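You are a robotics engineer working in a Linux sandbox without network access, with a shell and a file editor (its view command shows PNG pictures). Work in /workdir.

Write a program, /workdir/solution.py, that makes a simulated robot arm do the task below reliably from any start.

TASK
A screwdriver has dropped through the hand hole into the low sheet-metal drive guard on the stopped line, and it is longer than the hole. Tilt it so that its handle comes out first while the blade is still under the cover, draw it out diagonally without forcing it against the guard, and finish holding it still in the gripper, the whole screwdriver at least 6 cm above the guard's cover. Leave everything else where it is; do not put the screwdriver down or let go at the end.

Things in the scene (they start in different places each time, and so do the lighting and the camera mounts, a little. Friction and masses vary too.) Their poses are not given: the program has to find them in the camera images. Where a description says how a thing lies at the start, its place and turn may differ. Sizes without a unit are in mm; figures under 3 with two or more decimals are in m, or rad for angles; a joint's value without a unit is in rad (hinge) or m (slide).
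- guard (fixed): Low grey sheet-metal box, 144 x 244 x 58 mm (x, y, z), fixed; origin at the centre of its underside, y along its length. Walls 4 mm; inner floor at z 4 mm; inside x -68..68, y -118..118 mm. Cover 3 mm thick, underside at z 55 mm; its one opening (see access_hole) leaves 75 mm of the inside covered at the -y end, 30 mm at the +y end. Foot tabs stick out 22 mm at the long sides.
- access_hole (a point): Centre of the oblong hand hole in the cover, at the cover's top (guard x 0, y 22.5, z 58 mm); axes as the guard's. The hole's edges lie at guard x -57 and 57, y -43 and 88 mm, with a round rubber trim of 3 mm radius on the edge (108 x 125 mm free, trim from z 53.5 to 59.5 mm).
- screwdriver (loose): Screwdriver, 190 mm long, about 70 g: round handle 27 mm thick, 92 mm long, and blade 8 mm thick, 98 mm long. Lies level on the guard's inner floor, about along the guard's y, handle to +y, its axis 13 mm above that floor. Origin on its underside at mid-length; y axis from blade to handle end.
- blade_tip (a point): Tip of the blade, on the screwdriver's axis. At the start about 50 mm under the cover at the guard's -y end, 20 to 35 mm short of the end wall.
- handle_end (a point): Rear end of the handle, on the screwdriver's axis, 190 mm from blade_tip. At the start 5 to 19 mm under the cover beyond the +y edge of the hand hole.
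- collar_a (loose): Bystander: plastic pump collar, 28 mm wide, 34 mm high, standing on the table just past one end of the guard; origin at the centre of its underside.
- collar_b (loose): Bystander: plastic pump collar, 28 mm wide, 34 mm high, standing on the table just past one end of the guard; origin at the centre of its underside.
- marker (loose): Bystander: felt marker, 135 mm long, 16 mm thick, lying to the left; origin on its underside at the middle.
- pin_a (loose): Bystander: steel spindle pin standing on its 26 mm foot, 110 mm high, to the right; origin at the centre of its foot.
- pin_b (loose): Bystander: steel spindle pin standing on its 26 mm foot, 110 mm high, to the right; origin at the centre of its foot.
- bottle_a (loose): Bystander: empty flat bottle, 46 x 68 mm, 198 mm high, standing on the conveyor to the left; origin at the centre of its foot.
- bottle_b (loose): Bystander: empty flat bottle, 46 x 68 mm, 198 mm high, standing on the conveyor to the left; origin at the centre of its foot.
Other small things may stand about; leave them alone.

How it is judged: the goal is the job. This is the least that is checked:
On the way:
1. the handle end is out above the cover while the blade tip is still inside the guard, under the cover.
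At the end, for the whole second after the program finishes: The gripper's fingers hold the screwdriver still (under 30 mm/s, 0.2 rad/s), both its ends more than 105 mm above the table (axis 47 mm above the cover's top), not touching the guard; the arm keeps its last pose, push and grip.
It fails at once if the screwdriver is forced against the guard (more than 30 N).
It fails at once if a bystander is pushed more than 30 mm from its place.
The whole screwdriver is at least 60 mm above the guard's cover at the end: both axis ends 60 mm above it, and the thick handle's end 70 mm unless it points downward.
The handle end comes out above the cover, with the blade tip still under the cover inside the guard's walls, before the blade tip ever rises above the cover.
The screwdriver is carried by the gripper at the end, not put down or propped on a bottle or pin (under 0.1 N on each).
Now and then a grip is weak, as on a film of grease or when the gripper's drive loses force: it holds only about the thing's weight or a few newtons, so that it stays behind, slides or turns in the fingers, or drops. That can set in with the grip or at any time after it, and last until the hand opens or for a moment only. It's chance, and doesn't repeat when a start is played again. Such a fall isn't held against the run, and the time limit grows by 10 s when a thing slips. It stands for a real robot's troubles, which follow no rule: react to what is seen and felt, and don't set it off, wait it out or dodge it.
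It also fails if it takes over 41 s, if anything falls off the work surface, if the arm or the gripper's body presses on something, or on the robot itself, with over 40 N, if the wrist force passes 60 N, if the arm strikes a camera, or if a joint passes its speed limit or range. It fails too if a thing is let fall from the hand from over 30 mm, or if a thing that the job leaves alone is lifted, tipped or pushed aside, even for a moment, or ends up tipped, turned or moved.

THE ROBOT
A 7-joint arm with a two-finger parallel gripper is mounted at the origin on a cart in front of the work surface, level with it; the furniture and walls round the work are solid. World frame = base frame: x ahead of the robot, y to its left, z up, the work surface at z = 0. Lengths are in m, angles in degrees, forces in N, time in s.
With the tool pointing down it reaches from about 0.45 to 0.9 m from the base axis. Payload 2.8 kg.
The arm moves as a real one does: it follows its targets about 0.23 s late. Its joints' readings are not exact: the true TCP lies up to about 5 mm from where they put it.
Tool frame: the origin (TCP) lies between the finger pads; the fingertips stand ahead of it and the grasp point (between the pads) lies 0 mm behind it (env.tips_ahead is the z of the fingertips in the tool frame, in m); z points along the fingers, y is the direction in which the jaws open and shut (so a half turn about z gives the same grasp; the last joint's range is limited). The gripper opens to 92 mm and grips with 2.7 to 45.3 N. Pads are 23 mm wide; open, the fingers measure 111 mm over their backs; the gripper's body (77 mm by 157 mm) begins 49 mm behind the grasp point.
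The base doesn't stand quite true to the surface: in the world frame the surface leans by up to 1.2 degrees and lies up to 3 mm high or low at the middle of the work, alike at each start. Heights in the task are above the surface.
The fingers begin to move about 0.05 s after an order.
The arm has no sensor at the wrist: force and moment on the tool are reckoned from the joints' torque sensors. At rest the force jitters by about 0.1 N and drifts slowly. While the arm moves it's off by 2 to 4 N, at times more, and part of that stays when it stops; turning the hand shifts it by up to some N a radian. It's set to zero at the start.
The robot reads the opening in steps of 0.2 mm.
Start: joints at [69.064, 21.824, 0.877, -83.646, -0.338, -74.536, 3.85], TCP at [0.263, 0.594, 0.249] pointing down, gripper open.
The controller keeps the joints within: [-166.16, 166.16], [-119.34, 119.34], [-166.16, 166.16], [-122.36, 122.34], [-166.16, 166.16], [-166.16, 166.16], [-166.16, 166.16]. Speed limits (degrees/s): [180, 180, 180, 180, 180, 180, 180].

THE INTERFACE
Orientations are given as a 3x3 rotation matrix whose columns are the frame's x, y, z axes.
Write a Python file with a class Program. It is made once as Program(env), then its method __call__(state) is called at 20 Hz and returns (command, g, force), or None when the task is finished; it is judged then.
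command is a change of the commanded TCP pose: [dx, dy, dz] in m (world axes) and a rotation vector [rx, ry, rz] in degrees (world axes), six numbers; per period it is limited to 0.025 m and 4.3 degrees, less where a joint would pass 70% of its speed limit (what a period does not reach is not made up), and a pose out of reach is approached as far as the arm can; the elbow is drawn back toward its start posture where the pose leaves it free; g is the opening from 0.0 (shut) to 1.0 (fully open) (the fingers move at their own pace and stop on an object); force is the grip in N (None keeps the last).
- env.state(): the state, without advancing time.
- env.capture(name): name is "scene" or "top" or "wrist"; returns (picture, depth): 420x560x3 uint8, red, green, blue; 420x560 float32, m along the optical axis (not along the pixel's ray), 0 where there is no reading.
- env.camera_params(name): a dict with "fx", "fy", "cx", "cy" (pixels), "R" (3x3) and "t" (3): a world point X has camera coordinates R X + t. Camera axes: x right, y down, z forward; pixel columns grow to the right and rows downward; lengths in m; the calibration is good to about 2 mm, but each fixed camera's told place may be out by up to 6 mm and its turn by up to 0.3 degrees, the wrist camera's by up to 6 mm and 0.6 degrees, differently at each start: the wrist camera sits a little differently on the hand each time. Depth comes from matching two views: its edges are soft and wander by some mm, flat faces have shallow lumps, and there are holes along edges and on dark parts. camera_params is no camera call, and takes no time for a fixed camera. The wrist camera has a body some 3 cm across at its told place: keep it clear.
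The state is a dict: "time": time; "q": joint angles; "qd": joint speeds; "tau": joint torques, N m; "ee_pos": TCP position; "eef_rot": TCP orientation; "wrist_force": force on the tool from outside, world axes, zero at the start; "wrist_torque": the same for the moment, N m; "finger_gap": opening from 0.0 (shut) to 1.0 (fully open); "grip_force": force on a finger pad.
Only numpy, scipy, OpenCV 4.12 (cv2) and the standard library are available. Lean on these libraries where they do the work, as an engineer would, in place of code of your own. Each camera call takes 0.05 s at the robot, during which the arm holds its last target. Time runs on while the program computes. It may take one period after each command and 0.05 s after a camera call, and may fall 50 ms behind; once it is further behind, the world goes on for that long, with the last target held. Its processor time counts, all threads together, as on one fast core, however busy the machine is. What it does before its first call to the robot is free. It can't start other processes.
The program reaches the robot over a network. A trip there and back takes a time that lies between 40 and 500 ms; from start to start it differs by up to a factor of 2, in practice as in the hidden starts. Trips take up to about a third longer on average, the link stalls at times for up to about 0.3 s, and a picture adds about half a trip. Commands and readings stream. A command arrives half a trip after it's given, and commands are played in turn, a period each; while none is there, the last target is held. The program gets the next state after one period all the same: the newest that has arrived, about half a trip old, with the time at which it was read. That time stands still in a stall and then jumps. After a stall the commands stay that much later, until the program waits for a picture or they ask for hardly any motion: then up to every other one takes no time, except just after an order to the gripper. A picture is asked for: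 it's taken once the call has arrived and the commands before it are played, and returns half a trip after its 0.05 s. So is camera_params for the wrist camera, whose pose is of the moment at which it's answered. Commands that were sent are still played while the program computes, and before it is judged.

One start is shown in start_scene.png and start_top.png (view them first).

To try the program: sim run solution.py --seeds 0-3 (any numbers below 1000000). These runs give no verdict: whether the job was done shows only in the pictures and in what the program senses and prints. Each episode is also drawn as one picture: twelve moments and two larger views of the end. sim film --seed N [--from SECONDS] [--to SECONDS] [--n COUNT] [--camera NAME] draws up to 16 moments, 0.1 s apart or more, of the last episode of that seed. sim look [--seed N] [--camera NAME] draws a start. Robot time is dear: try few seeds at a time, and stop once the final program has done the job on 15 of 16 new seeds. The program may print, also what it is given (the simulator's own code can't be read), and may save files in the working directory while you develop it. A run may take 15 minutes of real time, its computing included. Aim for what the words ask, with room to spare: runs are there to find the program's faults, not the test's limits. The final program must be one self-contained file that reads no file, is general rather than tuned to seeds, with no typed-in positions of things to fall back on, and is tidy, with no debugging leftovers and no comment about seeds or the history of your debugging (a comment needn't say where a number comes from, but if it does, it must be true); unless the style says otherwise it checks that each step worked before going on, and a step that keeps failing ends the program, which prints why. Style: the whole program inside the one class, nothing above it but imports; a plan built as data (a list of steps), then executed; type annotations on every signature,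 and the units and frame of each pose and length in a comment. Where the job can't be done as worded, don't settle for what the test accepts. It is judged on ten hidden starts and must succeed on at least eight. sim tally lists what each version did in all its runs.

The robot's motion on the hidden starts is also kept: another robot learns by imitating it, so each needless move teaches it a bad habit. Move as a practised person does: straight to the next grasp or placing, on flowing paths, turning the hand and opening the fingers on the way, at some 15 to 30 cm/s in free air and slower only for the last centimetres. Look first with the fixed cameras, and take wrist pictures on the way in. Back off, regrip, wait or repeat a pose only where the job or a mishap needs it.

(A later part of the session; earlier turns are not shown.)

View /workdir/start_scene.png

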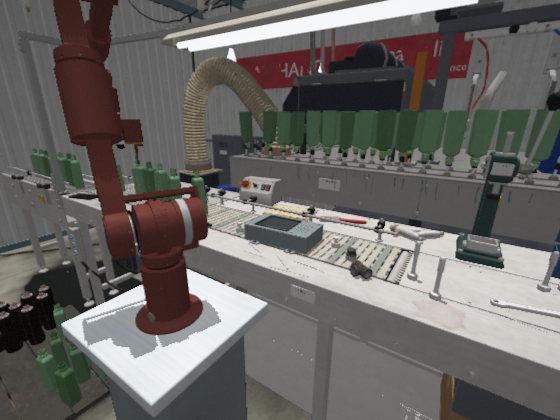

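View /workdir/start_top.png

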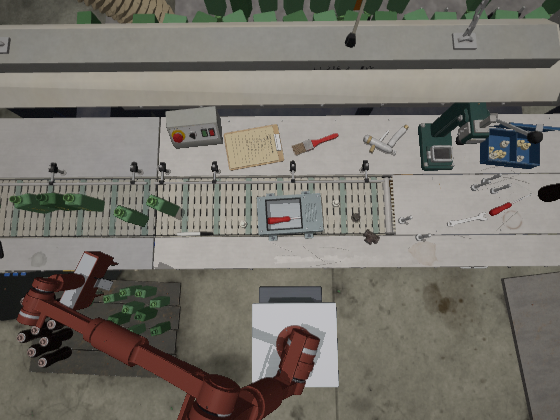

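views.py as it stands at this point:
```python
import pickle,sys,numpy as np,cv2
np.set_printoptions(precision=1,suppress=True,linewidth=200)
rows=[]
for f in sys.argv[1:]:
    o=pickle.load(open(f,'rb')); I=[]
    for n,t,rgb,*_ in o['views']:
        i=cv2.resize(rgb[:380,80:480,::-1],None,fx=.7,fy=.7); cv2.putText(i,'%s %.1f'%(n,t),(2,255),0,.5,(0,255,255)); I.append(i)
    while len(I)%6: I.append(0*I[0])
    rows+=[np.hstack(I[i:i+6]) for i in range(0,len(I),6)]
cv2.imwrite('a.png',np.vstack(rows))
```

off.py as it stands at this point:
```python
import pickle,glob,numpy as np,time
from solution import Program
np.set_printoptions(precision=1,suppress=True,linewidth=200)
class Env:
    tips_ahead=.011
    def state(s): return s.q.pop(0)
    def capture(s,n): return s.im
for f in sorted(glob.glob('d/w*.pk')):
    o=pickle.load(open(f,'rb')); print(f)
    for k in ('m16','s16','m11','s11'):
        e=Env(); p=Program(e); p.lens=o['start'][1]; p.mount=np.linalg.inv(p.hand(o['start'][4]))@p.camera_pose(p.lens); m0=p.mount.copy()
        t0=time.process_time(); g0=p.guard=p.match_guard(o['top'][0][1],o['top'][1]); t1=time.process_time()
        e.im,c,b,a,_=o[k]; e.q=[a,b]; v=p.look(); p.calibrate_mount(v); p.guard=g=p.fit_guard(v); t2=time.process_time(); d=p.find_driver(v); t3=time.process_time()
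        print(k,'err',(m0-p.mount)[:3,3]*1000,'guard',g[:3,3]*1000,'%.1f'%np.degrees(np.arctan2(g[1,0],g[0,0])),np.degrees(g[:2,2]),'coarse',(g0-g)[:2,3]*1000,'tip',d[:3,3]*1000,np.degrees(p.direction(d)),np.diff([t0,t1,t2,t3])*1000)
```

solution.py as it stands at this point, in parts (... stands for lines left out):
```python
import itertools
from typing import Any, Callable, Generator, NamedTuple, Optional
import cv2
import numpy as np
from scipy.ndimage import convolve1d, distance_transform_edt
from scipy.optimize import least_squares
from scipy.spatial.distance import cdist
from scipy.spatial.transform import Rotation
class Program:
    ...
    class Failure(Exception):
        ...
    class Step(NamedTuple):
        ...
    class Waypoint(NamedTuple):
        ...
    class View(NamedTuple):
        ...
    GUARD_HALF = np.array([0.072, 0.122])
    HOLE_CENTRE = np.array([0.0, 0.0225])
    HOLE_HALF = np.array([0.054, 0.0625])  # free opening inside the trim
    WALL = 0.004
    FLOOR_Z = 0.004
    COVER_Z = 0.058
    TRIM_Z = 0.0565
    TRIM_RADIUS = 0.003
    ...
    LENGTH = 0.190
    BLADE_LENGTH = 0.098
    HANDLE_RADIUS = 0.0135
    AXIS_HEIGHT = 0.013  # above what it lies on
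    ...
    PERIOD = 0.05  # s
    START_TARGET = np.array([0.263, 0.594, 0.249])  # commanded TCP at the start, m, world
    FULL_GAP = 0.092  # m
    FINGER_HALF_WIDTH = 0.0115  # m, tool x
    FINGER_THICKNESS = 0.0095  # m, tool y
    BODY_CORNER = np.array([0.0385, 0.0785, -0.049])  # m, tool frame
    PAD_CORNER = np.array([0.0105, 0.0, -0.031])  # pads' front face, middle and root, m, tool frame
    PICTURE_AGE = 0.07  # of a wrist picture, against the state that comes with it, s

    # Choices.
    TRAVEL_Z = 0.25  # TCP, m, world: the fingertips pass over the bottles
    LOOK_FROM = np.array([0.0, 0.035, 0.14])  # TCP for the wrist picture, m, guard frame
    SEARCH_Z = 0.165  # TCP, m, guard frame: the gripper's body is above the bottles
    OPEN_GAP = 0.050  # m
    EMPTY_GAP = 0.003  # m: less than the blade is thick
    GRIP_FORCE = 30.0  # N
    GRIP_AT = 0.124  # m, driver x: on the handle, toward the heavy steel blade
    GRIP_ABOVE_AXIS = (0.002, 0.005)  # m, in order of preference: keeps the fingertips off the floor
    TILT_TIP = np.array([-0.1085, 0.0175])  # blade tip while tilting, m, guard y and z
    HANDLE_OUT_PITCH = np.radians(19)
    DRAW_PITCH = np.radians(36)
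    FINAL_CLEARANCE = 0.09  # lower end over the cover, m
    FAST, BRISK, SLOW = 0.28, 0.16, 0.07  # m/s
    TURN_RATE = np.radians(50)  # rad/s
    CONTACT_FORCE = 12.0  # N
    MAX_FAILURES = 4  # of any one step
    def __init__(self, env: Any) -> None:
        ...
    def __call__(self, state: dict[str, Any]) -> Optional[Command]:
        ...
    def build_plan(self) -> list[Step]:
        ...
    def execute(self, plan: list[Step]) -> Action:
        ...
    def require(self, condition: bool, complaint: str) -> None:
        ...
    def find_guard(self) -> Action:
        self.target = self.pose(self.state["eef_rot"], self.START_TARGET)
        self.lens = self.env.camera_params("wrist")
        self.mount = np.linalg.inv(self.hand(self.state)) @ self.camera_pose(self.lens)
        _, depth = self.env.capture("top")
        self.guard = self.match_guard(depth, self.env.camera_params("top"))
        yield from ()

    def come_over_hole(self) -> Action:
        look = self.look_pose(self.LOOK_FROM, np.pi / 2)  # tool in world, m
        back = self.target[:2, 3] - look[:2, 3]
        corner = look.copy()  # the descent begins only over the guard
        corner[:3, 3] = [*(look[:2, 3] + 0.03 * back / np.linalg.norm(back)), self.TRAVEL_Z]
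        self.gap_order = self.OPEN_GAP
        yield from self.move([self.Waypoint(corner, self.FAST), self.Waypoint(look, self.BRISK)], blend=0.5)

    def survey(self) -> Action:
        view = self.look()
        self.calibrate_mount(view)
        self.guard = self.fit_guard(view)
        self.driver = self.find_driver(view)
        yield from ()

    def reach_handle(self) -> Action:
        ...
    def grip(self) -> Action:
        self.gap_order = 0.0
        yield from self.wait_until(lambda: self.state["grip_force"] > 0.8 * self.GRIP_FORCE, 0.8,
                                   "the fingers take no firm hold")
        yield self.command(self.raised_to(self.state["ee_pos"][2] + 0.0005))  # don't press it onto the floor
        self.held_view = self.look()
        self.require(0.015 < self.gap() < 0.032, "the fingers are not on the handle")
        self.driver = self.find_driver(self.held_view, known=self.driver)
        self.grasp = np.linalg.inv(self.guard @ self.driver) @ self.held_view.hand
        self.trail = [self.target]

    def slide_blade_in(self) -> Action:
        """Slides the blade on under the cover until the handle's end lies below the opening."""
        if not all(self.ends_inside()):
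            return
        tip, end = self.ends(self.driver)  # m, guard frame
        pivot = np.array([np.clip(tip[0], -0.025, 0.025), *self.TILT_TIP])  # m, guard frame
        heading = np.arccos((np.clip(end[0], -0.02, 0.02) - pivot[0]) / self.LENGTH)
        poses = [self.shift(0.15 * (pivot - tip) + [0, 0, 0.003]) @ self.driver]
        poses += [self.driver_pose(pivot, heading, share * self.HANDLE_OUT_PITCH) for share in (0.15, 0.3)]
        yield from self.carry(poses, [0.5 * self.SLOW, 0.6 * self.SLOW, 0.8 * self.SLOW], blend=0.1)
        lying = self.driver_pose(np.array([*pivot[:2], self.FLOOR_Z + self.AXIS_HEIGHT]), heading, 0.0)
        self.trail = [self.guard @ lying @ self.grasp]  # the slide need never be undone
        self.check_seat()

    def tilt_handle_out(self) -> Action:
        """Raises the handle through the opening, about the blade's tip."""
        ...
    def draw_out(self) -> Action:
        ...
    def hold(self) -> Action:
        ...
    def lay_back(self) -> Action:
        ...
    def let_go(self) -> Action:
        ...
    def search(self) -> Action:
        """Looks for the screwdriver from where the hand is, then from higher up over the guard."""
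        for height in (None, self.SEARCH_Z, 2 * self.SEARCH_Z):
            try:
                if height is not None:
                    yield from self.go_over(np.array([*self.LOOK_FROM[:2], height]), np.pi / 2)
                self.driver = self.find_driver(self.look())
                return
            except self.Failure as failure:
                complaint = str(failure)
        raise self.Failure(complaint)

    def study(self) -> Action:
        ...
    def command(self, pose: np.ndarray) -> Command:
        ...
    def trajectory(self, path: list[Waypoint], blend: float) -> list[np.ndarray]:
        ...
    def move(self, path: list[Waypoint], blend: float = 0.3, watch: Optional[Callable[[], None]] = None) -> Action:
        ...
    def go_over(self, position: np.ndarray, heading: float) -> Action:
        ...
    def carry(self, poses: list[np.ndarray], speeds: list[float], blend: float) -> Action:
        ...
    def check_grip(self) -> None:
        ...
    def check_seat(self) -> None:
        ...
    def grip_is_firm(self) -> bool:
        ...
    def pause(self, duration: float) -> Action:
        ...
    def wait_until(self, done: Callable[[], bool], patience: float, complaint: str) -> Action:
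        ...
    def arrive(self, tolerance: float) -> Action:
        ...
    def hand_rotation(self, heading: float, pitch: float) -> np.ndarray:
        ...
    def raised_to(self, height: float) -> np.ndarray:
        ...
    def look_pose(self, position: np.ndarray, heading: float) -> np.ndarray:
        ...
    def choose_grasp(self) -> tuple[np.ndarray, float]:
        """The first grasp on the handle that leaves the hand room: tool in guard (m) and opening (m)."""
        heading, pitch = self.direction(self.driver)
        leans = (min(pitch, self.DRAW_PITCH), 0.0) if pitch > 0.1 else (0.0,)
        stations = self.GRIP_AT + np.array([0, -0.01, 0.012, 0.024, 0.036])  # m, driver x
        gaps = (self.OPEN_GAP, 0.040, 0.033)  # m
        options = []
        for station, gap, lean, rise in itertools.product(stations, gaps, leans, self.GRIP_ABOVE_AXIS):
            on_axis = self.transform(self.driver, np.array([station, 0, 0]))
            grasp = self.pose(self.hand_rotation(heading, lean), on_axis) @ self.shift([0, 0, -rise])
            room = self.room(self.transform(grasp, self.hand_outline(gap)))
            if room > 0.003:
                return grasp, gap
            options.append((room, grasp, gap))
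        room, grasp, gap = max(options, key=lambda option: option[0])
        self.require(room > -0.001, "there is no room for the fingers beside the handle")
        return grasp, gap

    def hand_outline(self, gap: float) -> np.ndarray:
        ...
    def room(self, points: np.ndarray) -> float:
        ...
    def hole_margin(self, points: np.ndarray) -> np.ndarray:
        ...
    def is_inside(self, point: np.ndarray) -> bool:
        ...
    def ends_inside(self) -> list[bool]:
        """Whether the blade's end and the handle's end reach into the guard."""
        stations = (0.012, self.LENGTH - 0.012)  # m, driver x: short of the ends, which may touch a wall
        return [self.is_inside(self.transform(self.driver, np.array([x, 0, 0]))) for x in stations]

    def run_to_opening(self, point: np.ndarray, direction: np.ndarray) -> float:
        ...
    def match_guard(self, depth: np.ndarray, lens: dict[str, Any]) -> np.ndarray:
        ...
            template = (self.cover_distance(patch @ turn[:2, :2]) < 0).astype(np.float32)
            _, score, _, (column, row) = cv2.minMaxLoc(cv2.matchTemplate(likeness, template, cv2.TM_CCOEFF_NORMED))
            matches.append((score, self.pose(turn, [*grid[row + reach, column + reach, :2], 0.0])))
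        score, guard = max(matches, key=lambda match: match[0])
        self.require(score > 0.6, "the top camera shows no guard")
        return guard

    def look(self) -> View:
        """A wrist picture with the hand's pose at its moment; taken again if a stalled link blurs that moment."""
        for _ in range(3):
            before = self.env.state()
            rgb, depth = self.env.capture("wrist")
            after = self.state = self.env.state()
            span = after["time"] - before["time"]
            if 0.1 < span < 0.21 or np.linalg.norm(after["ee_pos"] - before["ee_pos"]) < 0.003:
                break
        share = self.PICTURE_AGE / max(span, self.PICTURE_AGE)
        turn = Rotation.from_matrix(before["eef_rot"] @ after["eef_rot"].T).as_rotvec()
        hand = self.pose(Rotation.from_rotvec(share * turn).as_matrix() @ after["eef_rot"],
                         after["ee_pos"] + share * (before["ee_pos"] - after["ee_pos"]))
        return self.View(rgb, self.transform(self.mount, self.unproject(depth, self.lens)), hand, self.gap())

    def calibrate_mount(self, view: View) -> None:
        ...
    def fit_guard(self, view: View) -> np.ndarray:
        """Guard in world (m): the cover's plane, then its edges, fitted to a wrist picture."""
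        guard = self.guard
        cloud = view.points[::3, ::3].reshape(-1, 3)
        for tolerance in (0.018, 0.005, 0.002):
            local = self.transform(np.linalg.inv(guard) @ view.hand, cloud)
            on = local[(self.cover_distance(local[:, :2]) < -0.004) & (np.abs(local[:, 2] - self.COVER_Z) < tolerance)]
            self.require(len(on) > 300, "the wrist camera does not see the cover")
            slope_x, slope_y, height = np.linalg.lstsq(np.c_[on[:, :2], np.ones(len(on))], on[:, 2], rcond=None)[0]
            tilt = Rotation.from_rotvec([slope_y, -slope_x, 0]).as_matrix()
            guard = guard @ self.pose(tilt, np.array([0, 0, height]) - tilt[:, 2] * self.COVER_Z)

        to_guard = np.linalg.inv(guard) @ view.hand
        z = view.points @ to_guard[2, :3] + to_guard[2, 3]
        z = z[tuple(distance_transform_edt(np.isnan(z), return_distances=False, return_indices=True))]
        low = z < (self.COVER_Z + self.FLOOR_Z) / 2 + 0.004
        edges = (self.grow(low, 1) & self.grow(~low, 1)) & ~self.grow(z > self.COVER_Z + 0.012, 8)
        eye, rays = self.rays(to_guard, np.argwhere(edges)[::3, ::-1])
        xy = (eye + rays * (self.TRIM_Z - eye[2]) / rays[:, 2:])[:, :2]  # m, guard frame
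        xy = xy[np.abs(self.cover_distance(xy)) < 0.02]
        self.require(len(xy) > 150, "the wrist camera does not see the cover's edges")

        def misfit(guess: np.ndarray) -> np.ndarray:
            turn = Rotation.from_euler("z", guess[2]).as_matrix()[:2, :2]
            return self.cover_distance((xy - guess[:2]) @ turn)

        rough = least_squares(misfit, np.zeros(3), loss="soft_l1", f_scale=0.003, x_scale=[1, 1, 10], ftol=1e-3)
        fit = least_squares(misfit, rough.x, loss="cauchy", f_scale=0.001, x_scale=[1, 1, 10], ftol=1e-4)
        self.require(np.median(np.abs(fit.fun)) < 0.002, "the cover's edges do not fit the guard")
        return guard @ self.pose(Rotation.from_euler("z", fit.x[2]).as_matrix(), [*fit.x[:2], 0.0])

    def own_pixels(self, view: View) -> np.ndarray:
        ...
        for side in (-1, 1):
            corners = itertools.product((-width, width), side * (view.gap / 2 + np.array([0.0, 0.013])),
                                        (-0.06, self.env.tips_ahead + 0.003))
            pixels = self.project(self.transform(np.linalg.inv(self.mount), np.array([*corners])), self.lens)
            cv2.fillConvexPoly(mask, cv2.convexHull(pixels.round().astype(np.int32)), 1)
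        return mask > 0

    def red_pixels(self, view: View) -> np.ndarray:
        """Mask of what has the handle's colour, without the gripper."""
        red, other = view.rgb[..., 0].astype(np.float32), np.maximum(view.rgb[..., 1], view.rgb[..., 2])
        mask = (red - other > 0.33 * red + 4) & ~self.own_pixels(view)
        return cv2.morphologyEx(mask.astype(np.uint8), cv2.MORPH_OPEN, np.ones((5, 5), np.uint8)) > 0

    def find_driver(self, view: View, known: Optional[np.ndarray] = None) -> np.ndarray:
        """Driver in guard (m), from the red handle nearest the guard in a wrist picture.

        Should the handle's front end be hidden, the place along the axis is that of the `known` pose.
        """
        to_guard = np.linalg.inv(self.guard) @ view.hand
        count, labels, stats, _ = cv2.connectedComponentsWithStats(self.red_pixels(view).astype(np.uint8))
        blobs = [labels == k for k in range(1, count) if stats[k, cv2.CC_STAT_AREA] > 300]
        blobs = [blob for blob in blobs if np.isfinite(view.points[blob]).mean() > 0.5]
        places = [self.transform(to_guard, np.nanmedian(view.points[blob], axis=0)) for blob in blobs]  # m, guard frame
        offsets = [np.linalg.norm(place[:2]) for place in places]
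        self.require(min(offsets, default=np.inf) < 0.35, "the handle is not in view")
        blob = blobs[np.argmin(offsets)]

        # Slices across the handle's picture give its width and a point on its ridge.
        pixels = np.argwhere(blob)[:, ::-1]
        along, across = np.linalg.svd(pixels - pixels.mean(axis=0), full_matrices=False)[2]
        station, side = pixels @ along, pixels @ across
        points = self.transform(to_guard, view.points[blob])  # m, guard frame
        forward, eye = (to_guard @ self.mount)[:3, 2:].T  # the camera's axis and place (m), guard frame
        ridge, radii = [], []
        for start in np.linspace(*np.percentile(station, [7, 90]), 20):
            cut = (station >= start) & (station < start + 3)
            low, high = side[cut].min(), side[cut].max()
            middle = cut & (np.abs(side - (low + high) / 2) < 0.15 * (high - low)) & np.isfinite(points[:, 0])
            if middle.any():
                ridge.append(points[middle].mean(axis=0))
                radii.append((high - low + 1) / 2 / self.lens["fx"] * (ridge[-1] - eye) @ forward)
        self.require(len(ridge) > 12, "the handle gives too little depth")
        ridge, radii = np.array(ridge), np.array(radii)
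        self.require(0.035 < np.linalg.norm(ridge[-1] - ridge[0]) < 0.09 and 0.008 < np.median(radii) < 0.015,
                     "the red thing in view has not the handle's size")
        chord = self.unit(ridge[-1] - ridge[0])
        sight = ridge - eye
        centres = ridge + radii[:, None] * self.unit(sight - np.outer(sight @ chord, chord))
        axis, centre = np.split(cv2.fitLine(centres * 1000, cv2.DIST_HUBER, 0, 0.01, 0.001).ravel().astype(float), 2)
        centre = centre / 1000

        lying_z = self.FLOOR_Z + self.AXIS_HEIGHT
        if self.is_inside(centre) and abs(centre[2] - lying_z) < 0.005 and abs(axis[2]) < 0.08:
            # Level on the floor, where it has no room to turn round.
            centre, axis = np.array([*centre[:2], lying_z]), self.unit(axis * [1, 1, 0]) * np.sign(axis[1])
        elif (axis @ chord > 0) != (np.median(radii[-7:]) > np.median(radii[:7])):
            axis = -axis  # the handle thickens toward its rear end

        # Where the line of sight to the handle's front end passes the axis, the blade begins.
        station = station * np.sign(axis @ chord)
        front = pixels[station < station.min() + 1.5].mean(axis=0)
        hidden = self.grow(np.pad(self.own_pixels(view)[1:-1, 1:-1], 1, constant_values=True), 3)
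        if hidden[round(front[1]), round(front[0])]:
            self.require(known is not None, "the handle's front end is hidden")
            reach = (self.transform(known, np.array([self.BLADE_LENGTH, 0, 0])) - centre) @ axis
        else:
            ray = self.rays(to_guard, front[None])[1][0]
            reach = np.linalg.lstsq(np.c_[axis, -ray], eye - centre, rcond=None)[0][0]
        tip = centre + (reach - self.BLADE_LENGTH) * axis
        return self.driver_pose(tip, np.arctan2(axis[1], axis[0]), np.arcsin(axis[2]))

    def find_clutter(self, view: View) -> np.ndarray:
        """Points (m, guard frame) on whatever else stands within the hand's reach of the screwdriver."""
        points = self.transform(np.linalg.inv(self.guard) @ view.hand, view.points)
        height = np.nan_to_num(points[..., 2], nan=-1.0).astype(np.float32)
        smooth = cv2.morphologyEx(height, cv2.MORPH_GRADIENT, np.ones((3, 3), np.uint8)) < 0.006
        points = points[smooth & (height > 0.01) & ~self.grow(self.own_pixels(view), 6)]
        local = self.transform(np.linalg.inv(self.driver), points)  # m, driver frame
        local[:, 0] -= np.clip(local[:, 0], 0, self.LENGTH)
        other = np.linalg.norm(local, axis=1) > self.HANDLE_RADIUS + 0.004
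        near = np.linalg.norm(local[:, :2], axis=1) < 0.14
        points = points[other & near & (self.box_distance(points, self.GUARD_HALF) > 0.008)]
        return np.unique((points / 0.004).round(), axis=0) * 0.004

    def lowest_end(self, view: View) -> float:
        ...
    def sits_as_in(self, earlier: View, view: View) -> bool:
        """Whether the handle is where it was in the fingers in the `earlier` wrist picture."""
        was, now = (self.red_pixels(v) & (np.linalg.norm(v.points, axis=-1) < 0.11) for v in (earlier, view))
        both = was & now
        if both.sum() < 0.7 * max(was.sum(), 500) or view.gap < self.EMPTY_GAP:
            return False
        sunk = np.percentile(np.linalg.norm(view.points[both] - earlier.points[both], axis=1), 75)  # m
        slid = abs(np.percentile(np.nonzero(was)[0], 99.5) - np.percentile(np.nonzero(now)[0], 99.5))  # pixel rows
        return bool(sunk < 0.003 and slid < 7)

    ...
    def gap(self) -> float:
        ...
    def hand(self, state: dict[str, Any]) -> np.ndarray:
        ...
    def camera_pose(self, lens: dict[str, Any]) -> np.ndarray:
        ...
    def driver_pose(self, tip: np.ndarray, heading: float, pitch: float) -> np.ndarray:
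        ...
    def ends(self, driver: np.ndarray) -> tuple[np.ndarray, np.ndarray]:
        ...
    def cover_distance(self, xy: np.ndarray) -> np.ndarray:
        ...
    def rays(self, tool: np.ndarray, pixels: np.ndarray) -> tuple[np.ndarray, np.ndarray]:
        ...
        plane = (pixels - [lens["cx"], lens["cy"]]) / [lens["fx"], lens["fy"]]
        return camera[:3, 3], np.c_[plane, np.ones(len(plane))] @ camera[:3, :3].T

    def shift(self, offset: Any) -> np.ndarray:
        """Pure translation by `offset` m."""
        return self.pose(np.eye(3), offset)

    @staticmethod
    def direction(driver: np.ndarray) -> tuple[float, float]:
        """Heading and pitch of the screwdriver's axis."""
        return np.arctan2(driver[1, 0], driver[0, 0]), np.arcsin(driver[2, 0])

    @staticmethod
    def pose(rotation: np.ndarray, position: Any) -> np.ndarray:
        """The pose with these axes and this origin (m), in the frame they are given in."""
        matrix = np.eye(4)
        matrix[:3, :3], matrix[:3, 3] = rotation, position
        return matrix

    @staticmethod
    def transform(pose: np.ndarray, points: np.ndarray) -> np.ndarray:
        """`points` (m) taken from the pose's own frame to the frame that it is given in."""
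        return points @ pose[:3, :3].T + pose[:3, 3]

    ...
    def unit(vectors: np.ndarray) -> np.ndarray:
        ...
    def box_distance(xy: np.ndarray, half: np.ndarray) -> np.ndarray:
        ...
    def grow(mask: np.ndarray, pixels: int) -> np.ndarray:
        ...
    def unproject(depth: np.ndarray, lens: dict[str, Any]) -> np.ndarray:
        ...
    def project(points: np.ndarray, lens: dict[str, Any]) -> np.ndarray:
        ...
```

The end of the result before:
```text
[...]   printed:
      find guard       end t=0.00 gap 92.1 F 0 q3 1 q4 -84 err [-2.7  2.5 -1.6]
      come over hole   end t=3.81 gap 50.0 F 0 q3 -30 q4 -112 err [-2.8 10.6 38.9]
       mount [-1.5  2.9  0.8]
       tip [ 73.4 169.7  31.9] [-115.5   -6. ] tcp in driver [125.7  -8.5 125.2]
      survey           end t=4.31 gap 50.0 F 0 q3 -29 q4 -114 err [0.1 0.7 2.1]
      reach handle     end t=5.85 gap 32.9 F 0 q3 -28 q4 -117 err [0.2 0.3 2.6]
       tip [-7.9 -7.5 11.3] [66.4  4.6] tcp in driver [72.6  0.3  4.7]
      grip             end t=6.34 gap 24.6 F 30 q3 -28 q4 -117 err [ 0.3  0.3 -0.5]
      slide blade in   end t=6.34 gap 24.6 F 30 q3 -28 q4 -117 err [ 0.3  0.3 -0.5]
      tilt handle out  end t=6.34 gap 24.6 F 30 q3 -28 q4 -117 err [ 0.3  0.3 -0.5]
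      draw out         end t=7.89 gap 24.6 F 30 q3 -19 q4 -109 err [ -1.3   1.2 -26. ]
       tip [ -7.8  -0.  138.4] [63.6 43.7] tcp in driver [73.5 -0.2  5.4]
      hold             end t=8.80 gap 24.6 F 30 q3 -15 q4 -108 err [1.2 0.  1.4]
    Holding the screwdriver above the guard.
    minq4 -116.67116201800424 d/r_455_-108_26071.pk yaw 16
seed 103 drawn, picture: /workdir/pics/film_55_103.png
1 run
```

```bash
cd /workdir; python3 views.py d/r_455*; cp a.png b.png; cp d/r_455* d/diag103.pk
for s in 103 $(seq 200 262); do sim look --seed $s --camera top; done > looks.txt
python3 - <<'E'
import cv2,numpy as np
F=[l.split()[1] for l in open('looks.txt')]; I=[]
for s,f in zip([103]+list(range(200,263)),F):
    i=cv2.imread(f); r=i[185:260,190:370].astype(int); m=(r[...,2]-r[...,:2].max(-1)>.4*r[...,2])&(r[...,2]>50); v,u=np.nonzero(m); v=int(np.median(v))+185;u=int(np.median(u))+190
    c=cv2.resize(i[v-28:v+28,u-26:u+44],None,fx=3.2,fy=3.2,interpolation=cv2.INTER_CUBIC); cv2.putText(c,str(s),(3,16),0,.6,(0,0,0),2); I.append(c)
cv2.imwrite('a.png',np.vstack([np.hstack(I[i:i+8]) for i in range(0,64,8)]))
E
```

View /workdir/a.png

View /workdir/b.png

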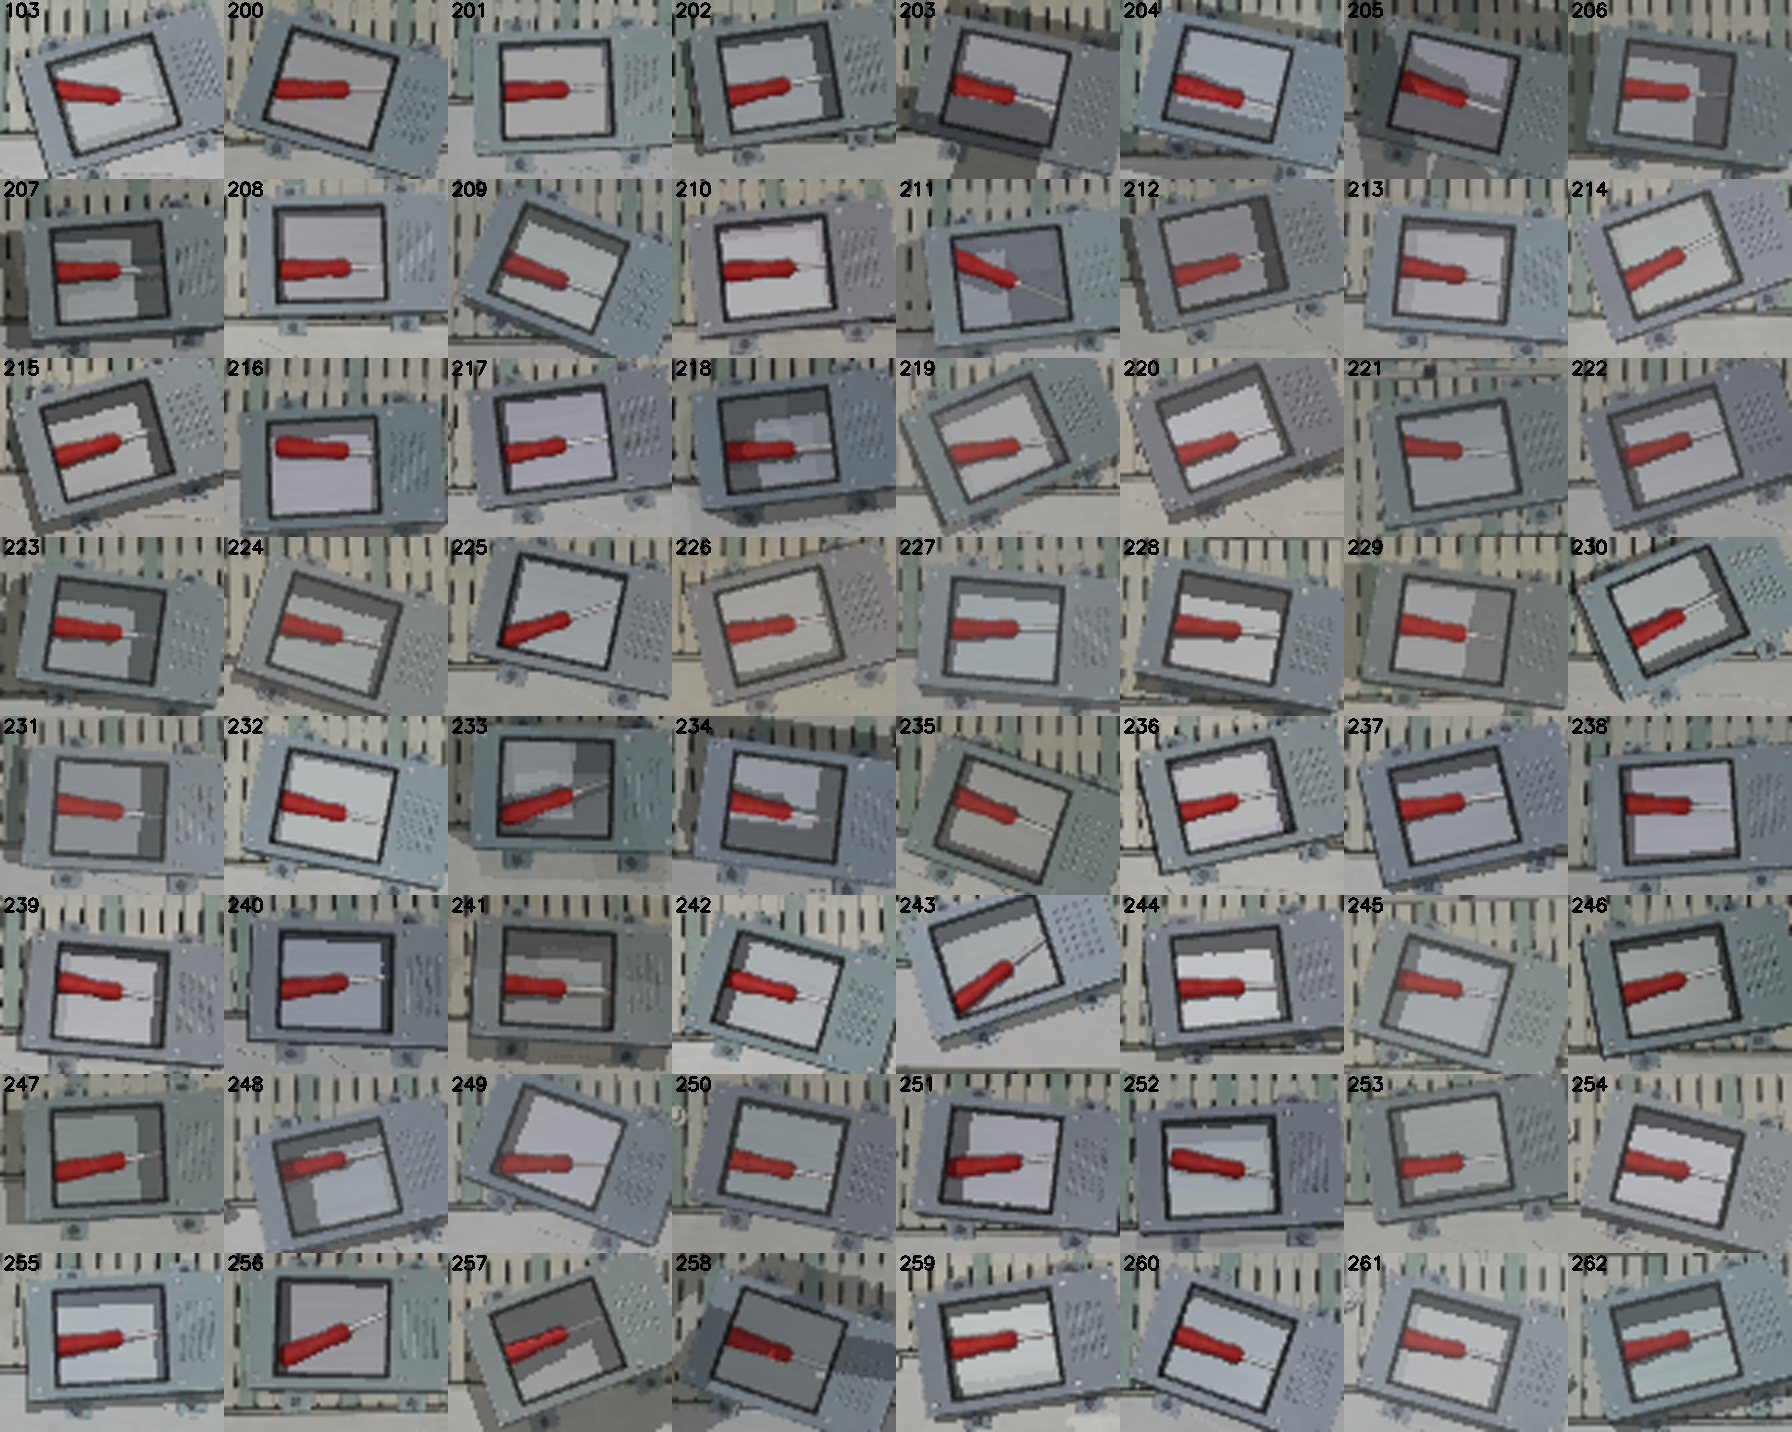

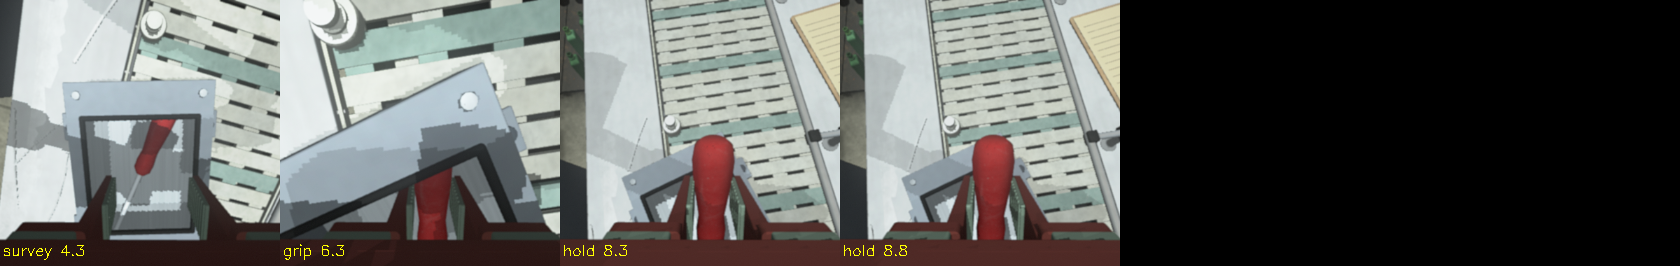

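```bash
cd /workdir; cat > e6.py <<'E'
exec(open('ed.py').read())
rp("    LOOK_FROM = np.array([0.0, 0.035, 0.14])  # TCP for the wrist picture, m, guard frame\n","    LOOK_Z = 0.14  # TCP for the first wrist picture, m, guard frame\n")
rp('''        _, depth = self.env.capture("top")
        self.guard = self.match_guard(depth, self.env.camera_params("top"))
''','''        rgb, depth = self.env.capture("top")
        top = self.env.camera_params("top")
        self.guard = self.match_guard(depth, top)
        self.driver = self.spot_driver(rgb, top)
''')
rp('''        look = self.look_pose(self.LOOK_FROM, np.pi / 2)  # tool in world, m
''','''        over = np.array([*self.on_axis(self.GRIP_AT)[:2], self.LOOK_Z])  # m, guard frame
        look = self.look_pose(over, self.direction(self.driver)[0])  # tool in world, m
''')
rp('''        self.driver = self.find_driver(view)
        yield from ()''','''        self.driver = self.find_driver(view)
        self.require(all(self.ends_inside()), "the screwdriver is not seen to lie inside the guard")
        yield from ()''')
rp("*self.LOOK_FROM[:2], height","*self.HOLE_CENTRE, height")
rp('''        self.driver = self.find_driver(self.held_view, known=self.driver)
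''','''        self.require(self.held_pixels(self.held_view).sum() > 1000, "the handle is not seen between the fingers")
''')
rp("(self.red_pixels(v) & (np.linalg.norm(v.points, axis=-1) < 0.11) for v in (earlier, view))","self.held_pixels(earlier), self.held_pixels(view)")
fn('red_pixels','''
    def red_pixels(self, view: View) -> np.ndarray:
        """Mask of what has the handle's colour in a wrist picture, without the gripper."""
        mask = self.is_red(view.rgb) & ~self.own_pixels(view)
        return cv2.morphologyEx(mask.astype(np.uint8), cv2.MORPH_OPEN, np.ones((5, 5), np.uint8)) > 0

    def held_pixels(self, view: View) -> np.ndarray:
        """Mask of the handle as far as it is near enough to the TCP to be in the fingers."""
        return self.red_pixels(view) & (np.linalg.norm(view.points, axis=-1) < 0.11)
''')
rp('''    @staticmethod
    def grow(''','''    @staticmethod
    def is_red(rgb: np.ndarray) -> np.ndarray:
        red = rgb[..., 0].astype(np.float32)
        return red - np.maximum(rgb[..., 1], rgb[..., 2]) > 0.33 * red + 4

    @staticmethod
    def grow(''')
rp("    def look(self)",'''    def spot_driver(self, rgb: np.ndarray, lens: dict[str, Any]) -> np.ndarray:
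        """Driver in guard (m), roughly: from the red that a fixed camera sees through the hole."""
        camera = np.linalg.inv(self.guard) @ self.camera_pose(lens)  # in guard, m
        lying_z = self.FLOOR_Z + self.AXIS_HEIGHT
        red = self.sighted_at(lying_z, camera, lens, np.argwhere(self.is_red(rgb))[:, ::-1])  # m, guard frame
        red = red[self.hole_margin(red) > -0.015]
        self.require(len(red) > 25, "the top camera shows no handle in the guard")
        centre = red.mean(axis=0)
        axis = np.linalg.svd(red - centre, full_matrices=False)[2][0]
        axis = axis * np.sign(axis[1])
        front = np.percentile((red - centre) @ axis, 2)  # m from the centre
        return self.driver_pose(centre + (front - self.BLADE_LENGTH) * axis, np.arctan2(axis[1], axis[0]), 0.0)

    def look(self)''')
rp('''        eye, rays = self.rays(to_guard, np.argwhere(edges)[::3, ::-1])
        xy = (eye + rays * (self.TRIM_Z - eye[2]) / rays[:, 2:])[:, :2]  # m, guard frame
''','''        pixels = np.argwhere(edges)[::3, ::-1]
        xy = self.sighted_at(self.TRIM_Z, to_guard @ self.mount, self.lens, pixels)[:, :2]  # m, guard frame
''')
fn('rays','''
    def sighted_at(self, z: float, camera: np.ndarray, lens: dict[str, Any], pixels: np.ndarray) -> np.ndarray:
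        """Where the lines of sight through `pixels` reach height `z`; m, in the frame that `camera` is given in."""
        plane = (pixels - [lens["cx"], lens["cy"]]) / [lens["fx"], lens["fy"]]
        rays = np.c_[plane, np.ones(len(plane))] @ camera[:3, :3].T
        return camera[:3, 3] + rays * (z - camera[2, 3]) / rays[:, 2:]

    def on_axis(self, station: float) -> np.ndarray:
        """The point (m, guard frame) on the screwdriver's axis `station` m from the blade's tip."""
        return self.transform(self.driver, np.array([station, 0, 0]))
''')
rp("self.is_inside(self.transform(self.driver, np.array([x, 0, 0]))) for x in stations","self.is_inside(self.on_axis(station)) for station in stations")
rp('''            on_axis = self.transform(self.driver, np.array([station, 0, 0]))
            grasp = self.pose(self.hand_rotation(heading, lean), on_axis)''','''            grasp = self.pose(self.hand_rotation(heading, lean), self.on_axis(station))''')
a=s.index("    def find_driver"); b=s.index("    def find_clutter")
s=s[:a]+'''    def handle_pixels(self, view: View) -> np.ndarray:
        """Mask of the red thing nearest the guard in a wrist picture."""
        to_guard = np.linalg.inv(self.guard) @ view.hand
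        count, labels, stats, _ = cv2.connectedComponentsWithStats(self.red_pixels(view).astype(np.uint8))
        blobs = [labels == k for k in range(1, count) if stats[k, cv2.CC_STAT_AREA] > 300]
        blobs = [blob for blob in blobs if np.isfinite(view.points[blob]).mean() > 0.5]
        places = [self.transform(to_guard, np.nanmedian(view.points[blob], axis=0)) for blob in blobs]  # m, guard frame
        offsets = [np.linalg.norm(place[:2]) for place in places]
        self.require(min(offsets, default=np.inf) < 0.35, "the handle is not in view")
        return blobs[np.argmin(offsets)]

    def slice_handle(self, pixels: np.ndarray, points: np.ndarray, camera: np.ndarray) -> tuple[np.ndarray, np.ndarray]:
        """Centres and radii (m) of slices across the handle's picture; `points` and `camera` in guard frame, m."""
        forward, eye = camera[:3, 2:].T
        along, across = np.linalg.svd(pixels - pixels.mean(axis=0), full_matrices=False)[2]
        station, side = pixels @ along, pixels @ across
        whole = station
        if self.is_inside(np.nanmedian(points, axis=0)):  # leave out the stretch that the trim cuts across
            cut = station[self.hole_margin(self.sighted_at(self.TRIM_Z, camera, self.lens, pixels)) < 0.003]
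            whole = station[(station < cut.min(initial=np.inf)) | (station > cut.max(initial=-np.inf))]
        self.require(len(whole) > 200, "the cover hides the handle")
        ridge, radii = [], []
        for start in np.linspace(*np.percentile(whole, [7, 92]), 20):
            strip = (station >= start) & (station < start + 3)
            low, high = side[strip].min(), side[strip].max()
            middle = strip & (np.abs(side - (low + high) / 2) < 0.15 * (high - low)) & np.isfinite(points[:, 0])
            if middle.any():
                ridge.append(points[middle].mean(axis=0))
                radii.append((high - low + 1) / 2 / self.lens["fx"] * (ridge[-1] - eye) @ forward)
        self.require(len(ridge) > 12, "the handle gives too little depth")
        ridge, radii = np.array(ridge), np.array(radii)
        self.require(0.03 < np.linalg.norm(ridge[-1] - ridge[0]) < 0.09 and 0.008 < np.median(radii) < 0.015,
                     "the red thing in view has not the handle's size")
        chord, sight = self.unit(ridge[-1] - ridge[0]), ridge - eye
        return ridge + radii[:, None] * self.unit(sight - np.outer(sight @ chord, chord)), radii

    def find_driver(self, view: View, known: Optional[np.ndarray] = None) -> np.ndarray:
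        """Driver in guard (m), from the handle in a wrist picture.

        Should the handle's front end be hidden, the place along the axis is that of the `known` pose.
        """
        to_guard = np.linalg.inv(self.guard) @ view.hand
        camera = to_guard @ self.mount  # in guard, m
        blob = self.handle_pixels(view)
        pixels = np.argwhere(blob)[:, ::-1]
        centres, radii = self.slice_handle(pixels, self.transform(to_guard, view.points[blob]), camera)
        line = cv2.fitLine(centres * 1000, cv2.DIST_HUBER, 0, 0.01, 0.001).ravel().astype(float)
        axis, centre = line[:3], line[3:] / 1000  # m, guard frame

        lying_z = self.FLOOR_Z + self.AXIS_HEIGHT
        if self.is_inside(centre) and centre[2] < lying_z + 0.007 and abs(axis[2]) < 0.2:
            # Level on the floor, where it has no room to turn round.
            centre, axis = np.array([*centre[:2], lying_z]), self.unit(axis * [1, 1, 0]) * np.sign(axis[1])
        elif (axis @ (centres[-1] - centres[0]) > 0) != (np.median(radii[-7:]) > np.median(radii[:7])):
            axis = -axis  # the handle thickens toward its rear end

        # Where the line of sight to the handle's front end passes the axis, the blade begins.
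        here, rearward = self.project(self.transform(np.linalg.inv(camera), centre + [0 * axis, 0.02 * axis]), self.lens)
        station = pixels @ self.unit(rearward - here)
        front = pixels[station < station.min() + 1.5].mean(axis=0)
        hidden = self.grow(np.pad(self.own_pixels(view)[1:-1, 1:-1], 1, constant_values=True), 3)
        if hidden[round(front[1]), round(front[0])]:
            self.require(known is not None, "the handle's front end is hidden")
            reach = (self.transform(known, np.array([self.BLADE_LENGTH, 0, 0])) - centre) @ axis
        else:
            ray = self.sighted_at(0.0, camera, self.lens, front[None])[0] - camera[:3, 3]
            reach = np.linalg.lstsq(np.c_[axis, -ray], camera[:3, 3] - centre, rcond=None)[0][0]
        tip = centre + (reach - self.BLADE_LENGTH) * axis
        return self.driver_pose(tip, np.arctan2(axis[1], axis[0]), np.arcsin(axis[2]))

'''.replace('''        here, rearward = self.project(self.transform(np.linalg.inv(camera), centre + [0 * axis, 0.02 * axis]), self.lens)
''','''        stretch = np.array([centre, centre + 0.02 * axis])  # m, guard frame
        here, rearward = self.project(self.transform(np.linalg.inv(camera), stretch), self.lens)
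''')+s[b:]
rp('''        poses = [self.shift(0.15 * (pivot - tip) + [0, 0, 0.003]) @ self.driver]
        poses += [self.driver_pose(pivot, heading, share * self.HANDLE_OUT_PITCH) for share in (0.15, 0.3)]
        yield from self.carry(poses, [0.5 * self.SLOW, 0.6 * self.SLOW, 0.8 * self.SLOW], blend=0.1)
        lying = self.driver_pose(np.array([*pivot[:2], self.FLOOR_Z + self.AXIS_HEIGHT]), heading, 0.0)
''','''        lying = self.driver_pose(np.array([*pivot[:2], self.FLOOR_Z + self.AXIS_HEIGHT]), heading, 0.0)
        travel = self.transform(lying, np.array([self.GRIP_AT, 0, 0])) - self.on_axis(self.GRIP_AT)  # m, guard frame
        poses = [self.shift(0.15 * travel + [0, 0, 0.003]) @ self.driver]
        poses += [self.driver_pose(pivot, heading, share * self.HANDLE_OUT_PITCH) for share in (0.15, 0.3)]
        yield from self.carry(poses, [0.5 * self.SLOW, 0.6 * self.SLOW, 0.8 * self.SLOW], blend=0.1)
''')
rp('"""Slides the blade on under the cover until the handle\'s end lies below the opening."""','"""Slides the blade on under the cover, and straightens it, until the handle\'s end lies below the opening."""')
open('solution.py','w').write(s)
E
python3 e6.py; awk 'length>120{print FILENAME": "FNR" "length}' solution.py
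sed -i 's/t0=time.process_time(); g0=p.guard=p.match_guard(o\[.top.\]\[0\]\[1\],o\[.top.\]\[1\]);/& dd=p.spot_driver(o["top"][0][0],o["top"][1]); print("   spot",(g0@dd@[.124,0,0,1])[:2]*1e3,np.degrees(p.direction(g0@dd)));/; s/np.diff(\[t0,t1,t2,t3\])\*1000/(g@d@[.124,0,0,1])[:2]*1e3,np.degrees(p.direction(g@d))/; s/(.m16.,.s16.,.m11.,.s11.)/("m16",)/' off.py; python3 off.py
python3 - <<'E'
import pickle,numpy as np
from solution import Program
class Env: tips_ahead=.011
o=pickle.load(open('d/diag103.pk','rb')); p=Program(Env()); p.guard=o['guard'];p.mount=o['mount'];p.lens=o['lens']
p.driver=d=p.find_driver(p.View(*o['views'][0][2:])); print(np.array(p.ends(d))*1e3,np.degrees(p.direction(d)))
E
cat >> tail.py <<'E'
    def choose_grasp(s):
        g,gap=super().choose_grasp(); print('   grasp',(np.linalg.inv(s.driver)@g)[:3,3]*1e3,gap,'room %.1f'%(s.room(s.transform(g,s.hand_outline(gap)))*1e3),'end',s.ends(s.driver)[1]*1e3); return g,gap
E
rm d/r_*; cat solution.py tail.py > dev.py; for s in 103 211 216 225 233 243 248 252; do sim run dev.py --seeds $s; done | grep -v -E "find guard|come over|survey|mount|drawn|1 run|printed"
```

```text
d/w_444_76.pk
   spot [428.6 111.1] [109.3   0. ]
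m16 err [-1.5 -3.4  0.1] guard [446.2  70.8   3. ] 20.3 [ 1.1 -0.5] coarse [-2.2  5.2] tip [ -5.8 -90.5  17. ] [89.2  0. ] [431.2 100.7] [109.5   0.8]
d/w_452_4.pk
   spot [473.3  42.3] [69.8  0. ]
m16 err [-2.4  2.5 -0.5] guard [444.    7.2   0.9] -22.4 [ 1.8 -0.9] coarse [ 8.  -3.2] tip [ 11.7 -85.2  17. ] [92.6  0. ] [464.8  40.5] [70.3  0.3]
d/w_476_-35.pk
   spot [466.6   1.3] [89.9  0. ]
m16 err [ 1.   0.8 -1.2] guard [473.2 -29.7  -0.3] 3.6 [ 1.5 -0.7] coarse [ 2.8 -6.3] tip [-17.1 -90.   17. ] [85.9  0. ] [463.4   3.2] [89.5  0.7]
d/w_476_24.pk
   spot [496.   60.2] [65.1  0. ]
m16 err [-3.7  1.4  2.1] guard [470.4  22.9   1.2] -19.3 [ 1.  -0.7] coarse [5.6 1.1] tip [ -6.  -87.1  17. ] [84.9  0. ] [487.4  55.5] [65.6  0.3]
[[-44.4672794  -75.95967322  17.        ]
 [ 38.11418298  95.15520653  17.        ]] [64.23765735  0.        ]
seed 103: ran (11.52 s, 0.07 s of it while the program computed)
  peaks (forces smoothed over 0.04 s; joint_speed as a share of its limit): {'wrist_N': 1.59, 'joint_speed': 0.26}
       tip [-39.9 -77.4  17. ] [66.4  0. ] tcp in driver [140.1   2.4 126.2]
       grasp [124.   0.   2.] 0.05 room 4.0 end [36.1 96.7 17. ]
      reach handle     end t=5.85 gap 50.0 F 0 q3 -24 q4 -117 err [0.2 0.4 1.7]
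      grip             end t=6.45 gap 22.6 F 30 q3 -24 q4 -117 err [ 0.2  0.4 -0.5]
      slide blade in   end t=7.44 gap 22.6 F 30 q3 -21 q4 -116 err [-1.5  1.4 -4.7]
      tilt handle out  end t=8.13 gap 22.6 F 30 q3 -17 q4 -112 err [-0.2  0.6 -5.2]
      draw out         end t=9.74 gap 22.6 F 30 q3 -10 q4 -107 err [  0.5   0.8 -25.9]
      hold             end t=10.19 gap 22.6 F 30 q3 -8 q4 -106 err [ 0.   0.4 -0.6]
    Holding the screwdriver above the guard.
    minq4 -117.4323246202417 d/r_455_-108_26386.pk yaw 16
seed 211: ran (11.86 s, 0.08 s of it while the program computed)
  peaks (forces smoothed over 0.04 s; joint_speed as a share of its limit): {'wrist_N': 2.86, 'joint_speed': 0.21}
       tip [-47.7 -72.5  17. ] [61.9  0. ] tcp in driver [126.9   2.2 126. ]
       grasp [124.  -0.   2.] 0.05 room 4.0 end [41.8 95.1 17. ]
      reach handle     end t=5.63 gap 50.0 F 0 q3 -19 q4 -116 err [0.3 0.3 4.6]
      grip             end t=6.17 gap 22.6 F 30 q3 -19 q4 -116 err [ 0.3  0.3 -0.5]
      slide blade in   end t=7.28 gap 22.6 F 30 q3 -15 q4 -117 err [-1.7  0.3 -3.1]
      tilt handle out  end t=8.40 gap 22.6 F 30 q3 -10 q4 -115 err [-0.   0.2 -0.5]
      draw out         end t=10.00 gap 22.6 F 30 q3 -7 q4 -110 err [  0.8   0.7 -29.2]
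      hold             end t=10.53 gap 22.6 F 30 q3 -6 q4 -108 err [ 0.   0.9 -0.3]
    Holding the screwdriver above the guard.
    minq4 -116.79711015871078 d/r_468_-55_26409.pk yaw 6
seed 216: ran (9.6 s, 0.08 s of it while the program computed)
  peaks (forces smoothed over 0.04 s; joint_speed as a share of its limit): {'wrist_N': 3.57, 'joint_speed': 0.26}
       tip [   9.5 -101.6   17. ] [83.  0.] tcp in driver [136.2   1.8 126.4]
       grasp [114.   0.   2.] 0.033 room 3.3 end [32.8 87.  17. ]
      reach handle     end t=4.47 gap 32.9 F 0 q3 -11 q4 -117 err [0.6 0.5 3.7]
      grip             end t=4.92 gap 22.0 F 30 q3 -11 q4 -117 err [ 0.4  0.5 -0.5]
      slide blade in   end t=5.58 gap 22.0 F 30 q3 -10 q4 -119 err [-1.2  0.7 -4.4]
      tilt handle out  end t=6.22 gap 22.0 F 30 q3 -7 q4 -120 err [-1.2 -0.3 -6.4]
      draw out         end t=7.81 gap 22.0 F 30 q3 -3 q4 -115 err [ -0.2   1.3 -25.1]
      hold             end t=8.27 gap 22.0 F 30 q3 -3 q4 -113 err [-0.   0.4 -0.6]
    Holding the screwdriver above the guard.
    minq4 -120.14175707079684 d/r_413_183_26427.pk yaw 4
seed 225: ran (10.87 s, 0.07 s of it while the program computed)
  peaks (forces smoothed over 0.04 s; joint_speed as a share of its limit): {'wrist_N': 2.14, 'joint_speed': 0.3}
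       tip [ 48.1 -68.7  17. ] [120.   0.] tcp in driver [132.7  -1.3 123.6]
       grasp [124.   0.   2.] 0.05 room 4.0 end [-46.8  95.9  17. ]
      reach handle     end t=5.15 gap 50.0 F 0 q3 -14 q4 -118 err [0.3 0.3 3.8]
      grip             end t=5.67 gap 22.6 F 30 q3 -14 q4 -118 err [ 0.2  0.4 -0.5]
      slide blade in   end t=6.77 gap 22.6 F 30 q3 -16 q4 -117 err [-0.8  1.2 -3. ]
      tilt handle out  end t=7.49 gap 22.6 F 30 q3 -13 q4 -117 err [ 0.4 -0.5 -5.5]
      draw out         end t=9.09 gap 22.6 F 30 q3 -9 q4 -111 err [  0.5   1.2 -27.8]
      hold             end t=9.55 gap 22.6 F 30 q3 -9 q4 -110 err [-0.2  0.6 -0.7]
    Holding the screwdriver above the guard.
    minq4 -117.6910820066249 d/r_460_77_26446.pk yaw -12
seed 233: ran (9.92 s, 0.07 s of it while the program computed)
  peaks (forces smoothed over 0.04 s; joint_speed as a share of its limit): {'wrist_N': 3.56, 'joint_speed': 0.32}
       tip [ 31.9 -86.7  17. ] [110.3   0. ] tcp in driver [140.9  -0.7 128. ]
       grasp [124.  -0.   2.] 0.05 room 4.0 end [-34.1  91.4  17. ]
      reach handle     end t=4.51 gap 50.0 F 0 q3 -15 q4 -119 err [0.3 0.1 4.6]
      grip             end t=4.99 gap 22.6 F 30 q3 -15 q4 -120 err [ 0.4  0.4 -0.5]
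      slide blade in   end t=5.88 gap 22.6 F 30 q3 -15 q4 -119 err [-0.6 -0.1 -2.8]
      tilt handle out  end t=6.56 gap 22.6 F 30 q3 -12 q4 -118 err [ 0.4 -0.3 -5.8]
      draw out         end t=8.16 gap 22.6 F 30 q3 -8 q4 -112 err [  0.7   1.2 -24.9]
      hold             end t=8.58 gap 22.6 F 30 q3 -8 q4 -111 err [-0.   0.2 -0.8]
    Holding the screwdriver above the guard.
    minq4 -119.54594789541935 d/r_443_118_26465.pk yaw -3
seed 243: ran (10.18 s, 0.07 s of it while the program computed)
  peaks (forces smoothed over 0.04 s; joint_speed as a share of its limit): {'wrist_N': 4.67, 'joint_speed': 0.41}
       tip [ 21.  -80.7  17. ] [109.   0.] tcp in driver [136.1  -3.8 128.3]
       grasp [124.  -0.   2.] 0.04 room 3.0 end [-40.8  99.   17. ]
      reach handle     end t=4.38 gap 40.1 F 0 q3 -20 q4 -122 err [0.2 0.3 4.4]
      grip             end t=4.83 gap 22.6 F 30 q3 -20 q4 -122 err [ 0.3  0.5 -0.5]
      slide blade in   end t=5.93 gap 22.6 F 30 q3 -20 q4 -119 err [ 0.2  0.1 -2.8]
      tilt handle out  end t=6.62 gap 22.6 F 30 q3 -17 q4 -116 err [-0.3  0.1 -5.6]
      draw out         end t=8.24 gap 22.6 F 30 q3 -13 q4 -111 err [  0.6   0.6 -38.4]
      hold             end t=8.85 gap 22.6 F 30 q3 -12 q4 -109 err [-0.1  0.6 -0.1]
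    Holding the screwdriver above the guard.
    minq4 -121.81774240289613 d/r_419_160_26484.pk yaw 19
seed 248: ran (10.39 s, 0.07 s of it while the program computed)
  peaks (forces smoothed over 0.04 s; joint_speed as a share of its limit): {'wrist_N': 5.71, 'joint_speed': 0.3}
       tip [ 24.7 -92.   17. ] [89.8  0. ] tcp in driver [125.4   1.3 125.9]
       grasp [114.   0.   2.] 0.033 room 2.9 end [25.3 98.  17. ]
      reach handle     end t=5.20 gap 32.9 F 0 q3 -21 q4 -119 err [0.2 0.2 5. ]
      grip             end t=5.58 gap 22.0 F 30 q3 -20 q4 -119 err [ 0.5  0.3 -0.5]
      slide blade in   end t=6.41 gap 22.0 F 30 q3 -19 q4 -118 err [-0.4  0.9 -3.5]
      tilt handle out  end t=7.04 gap 22.0 F 30 q3 -15 q4 -114 err [-0.   1.1 -5. ]
      draw out         end t=8.64 gap 22.0 F 30 q3 -11 q4 -108 err [  0.6   1.2 -23.3]
      hold             end t=9.07 gap 22.0 F 30 q3 -9 q4 -107 err [ 0.1  0.4 -0.7]
    Holding the screwdriver above the guard.
    minq4 -118.70800977116646 d/r_436_-5_26503.pk yaw 12
seed 252: ran (11.19 s, 0.08 s of it while the program computed)
  peaks (forces smoothed over 0.04 s; joint_speed as a share of its limit): {'wrist_N': 12.97, 'joint_speed': 0.23}
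       tip [-20.7 -81.4  17. ] [76.  0.] tcp in driver [107.3   2.9 124.8]
       grasp [124.   0.   2.] 0.05 room 4.0 end [ 25.4 102.9  17. ]
      reach handle     end t=5.24 gap 50.0 F 0 q3 -16 q4 -116 err [0.4 0.3 3.7]
      grip             end t=5.69 gap 24.2 F 30 q3 -16 q4 -116 err [ 0.5  0.4 -0.5]
      slide blade in   end t=6.72 gap 24.2 F 30 q3 -14 q4 -116 err [ 0.1  9.9 -2.4]
      tilt handle out  end t=7.81 gap 24.2 F 30 q3 -10 q4 -117 err [-1.1  6.3 -0.3]
      draw out         end t=9.41 gap 24.2 F 30 q3 -6 q4 -112 err [  0.4   0.8 -26.7]
      hold             end t=9.87 gap 24.2 F 30 q3 -6 q4 -110 err [-0.1  0.2 -0.6]
    Holding the screwdriver above the guard.
    minq4 -116.82714242768488 d/r_470_32_26525.pk yaw 3
```

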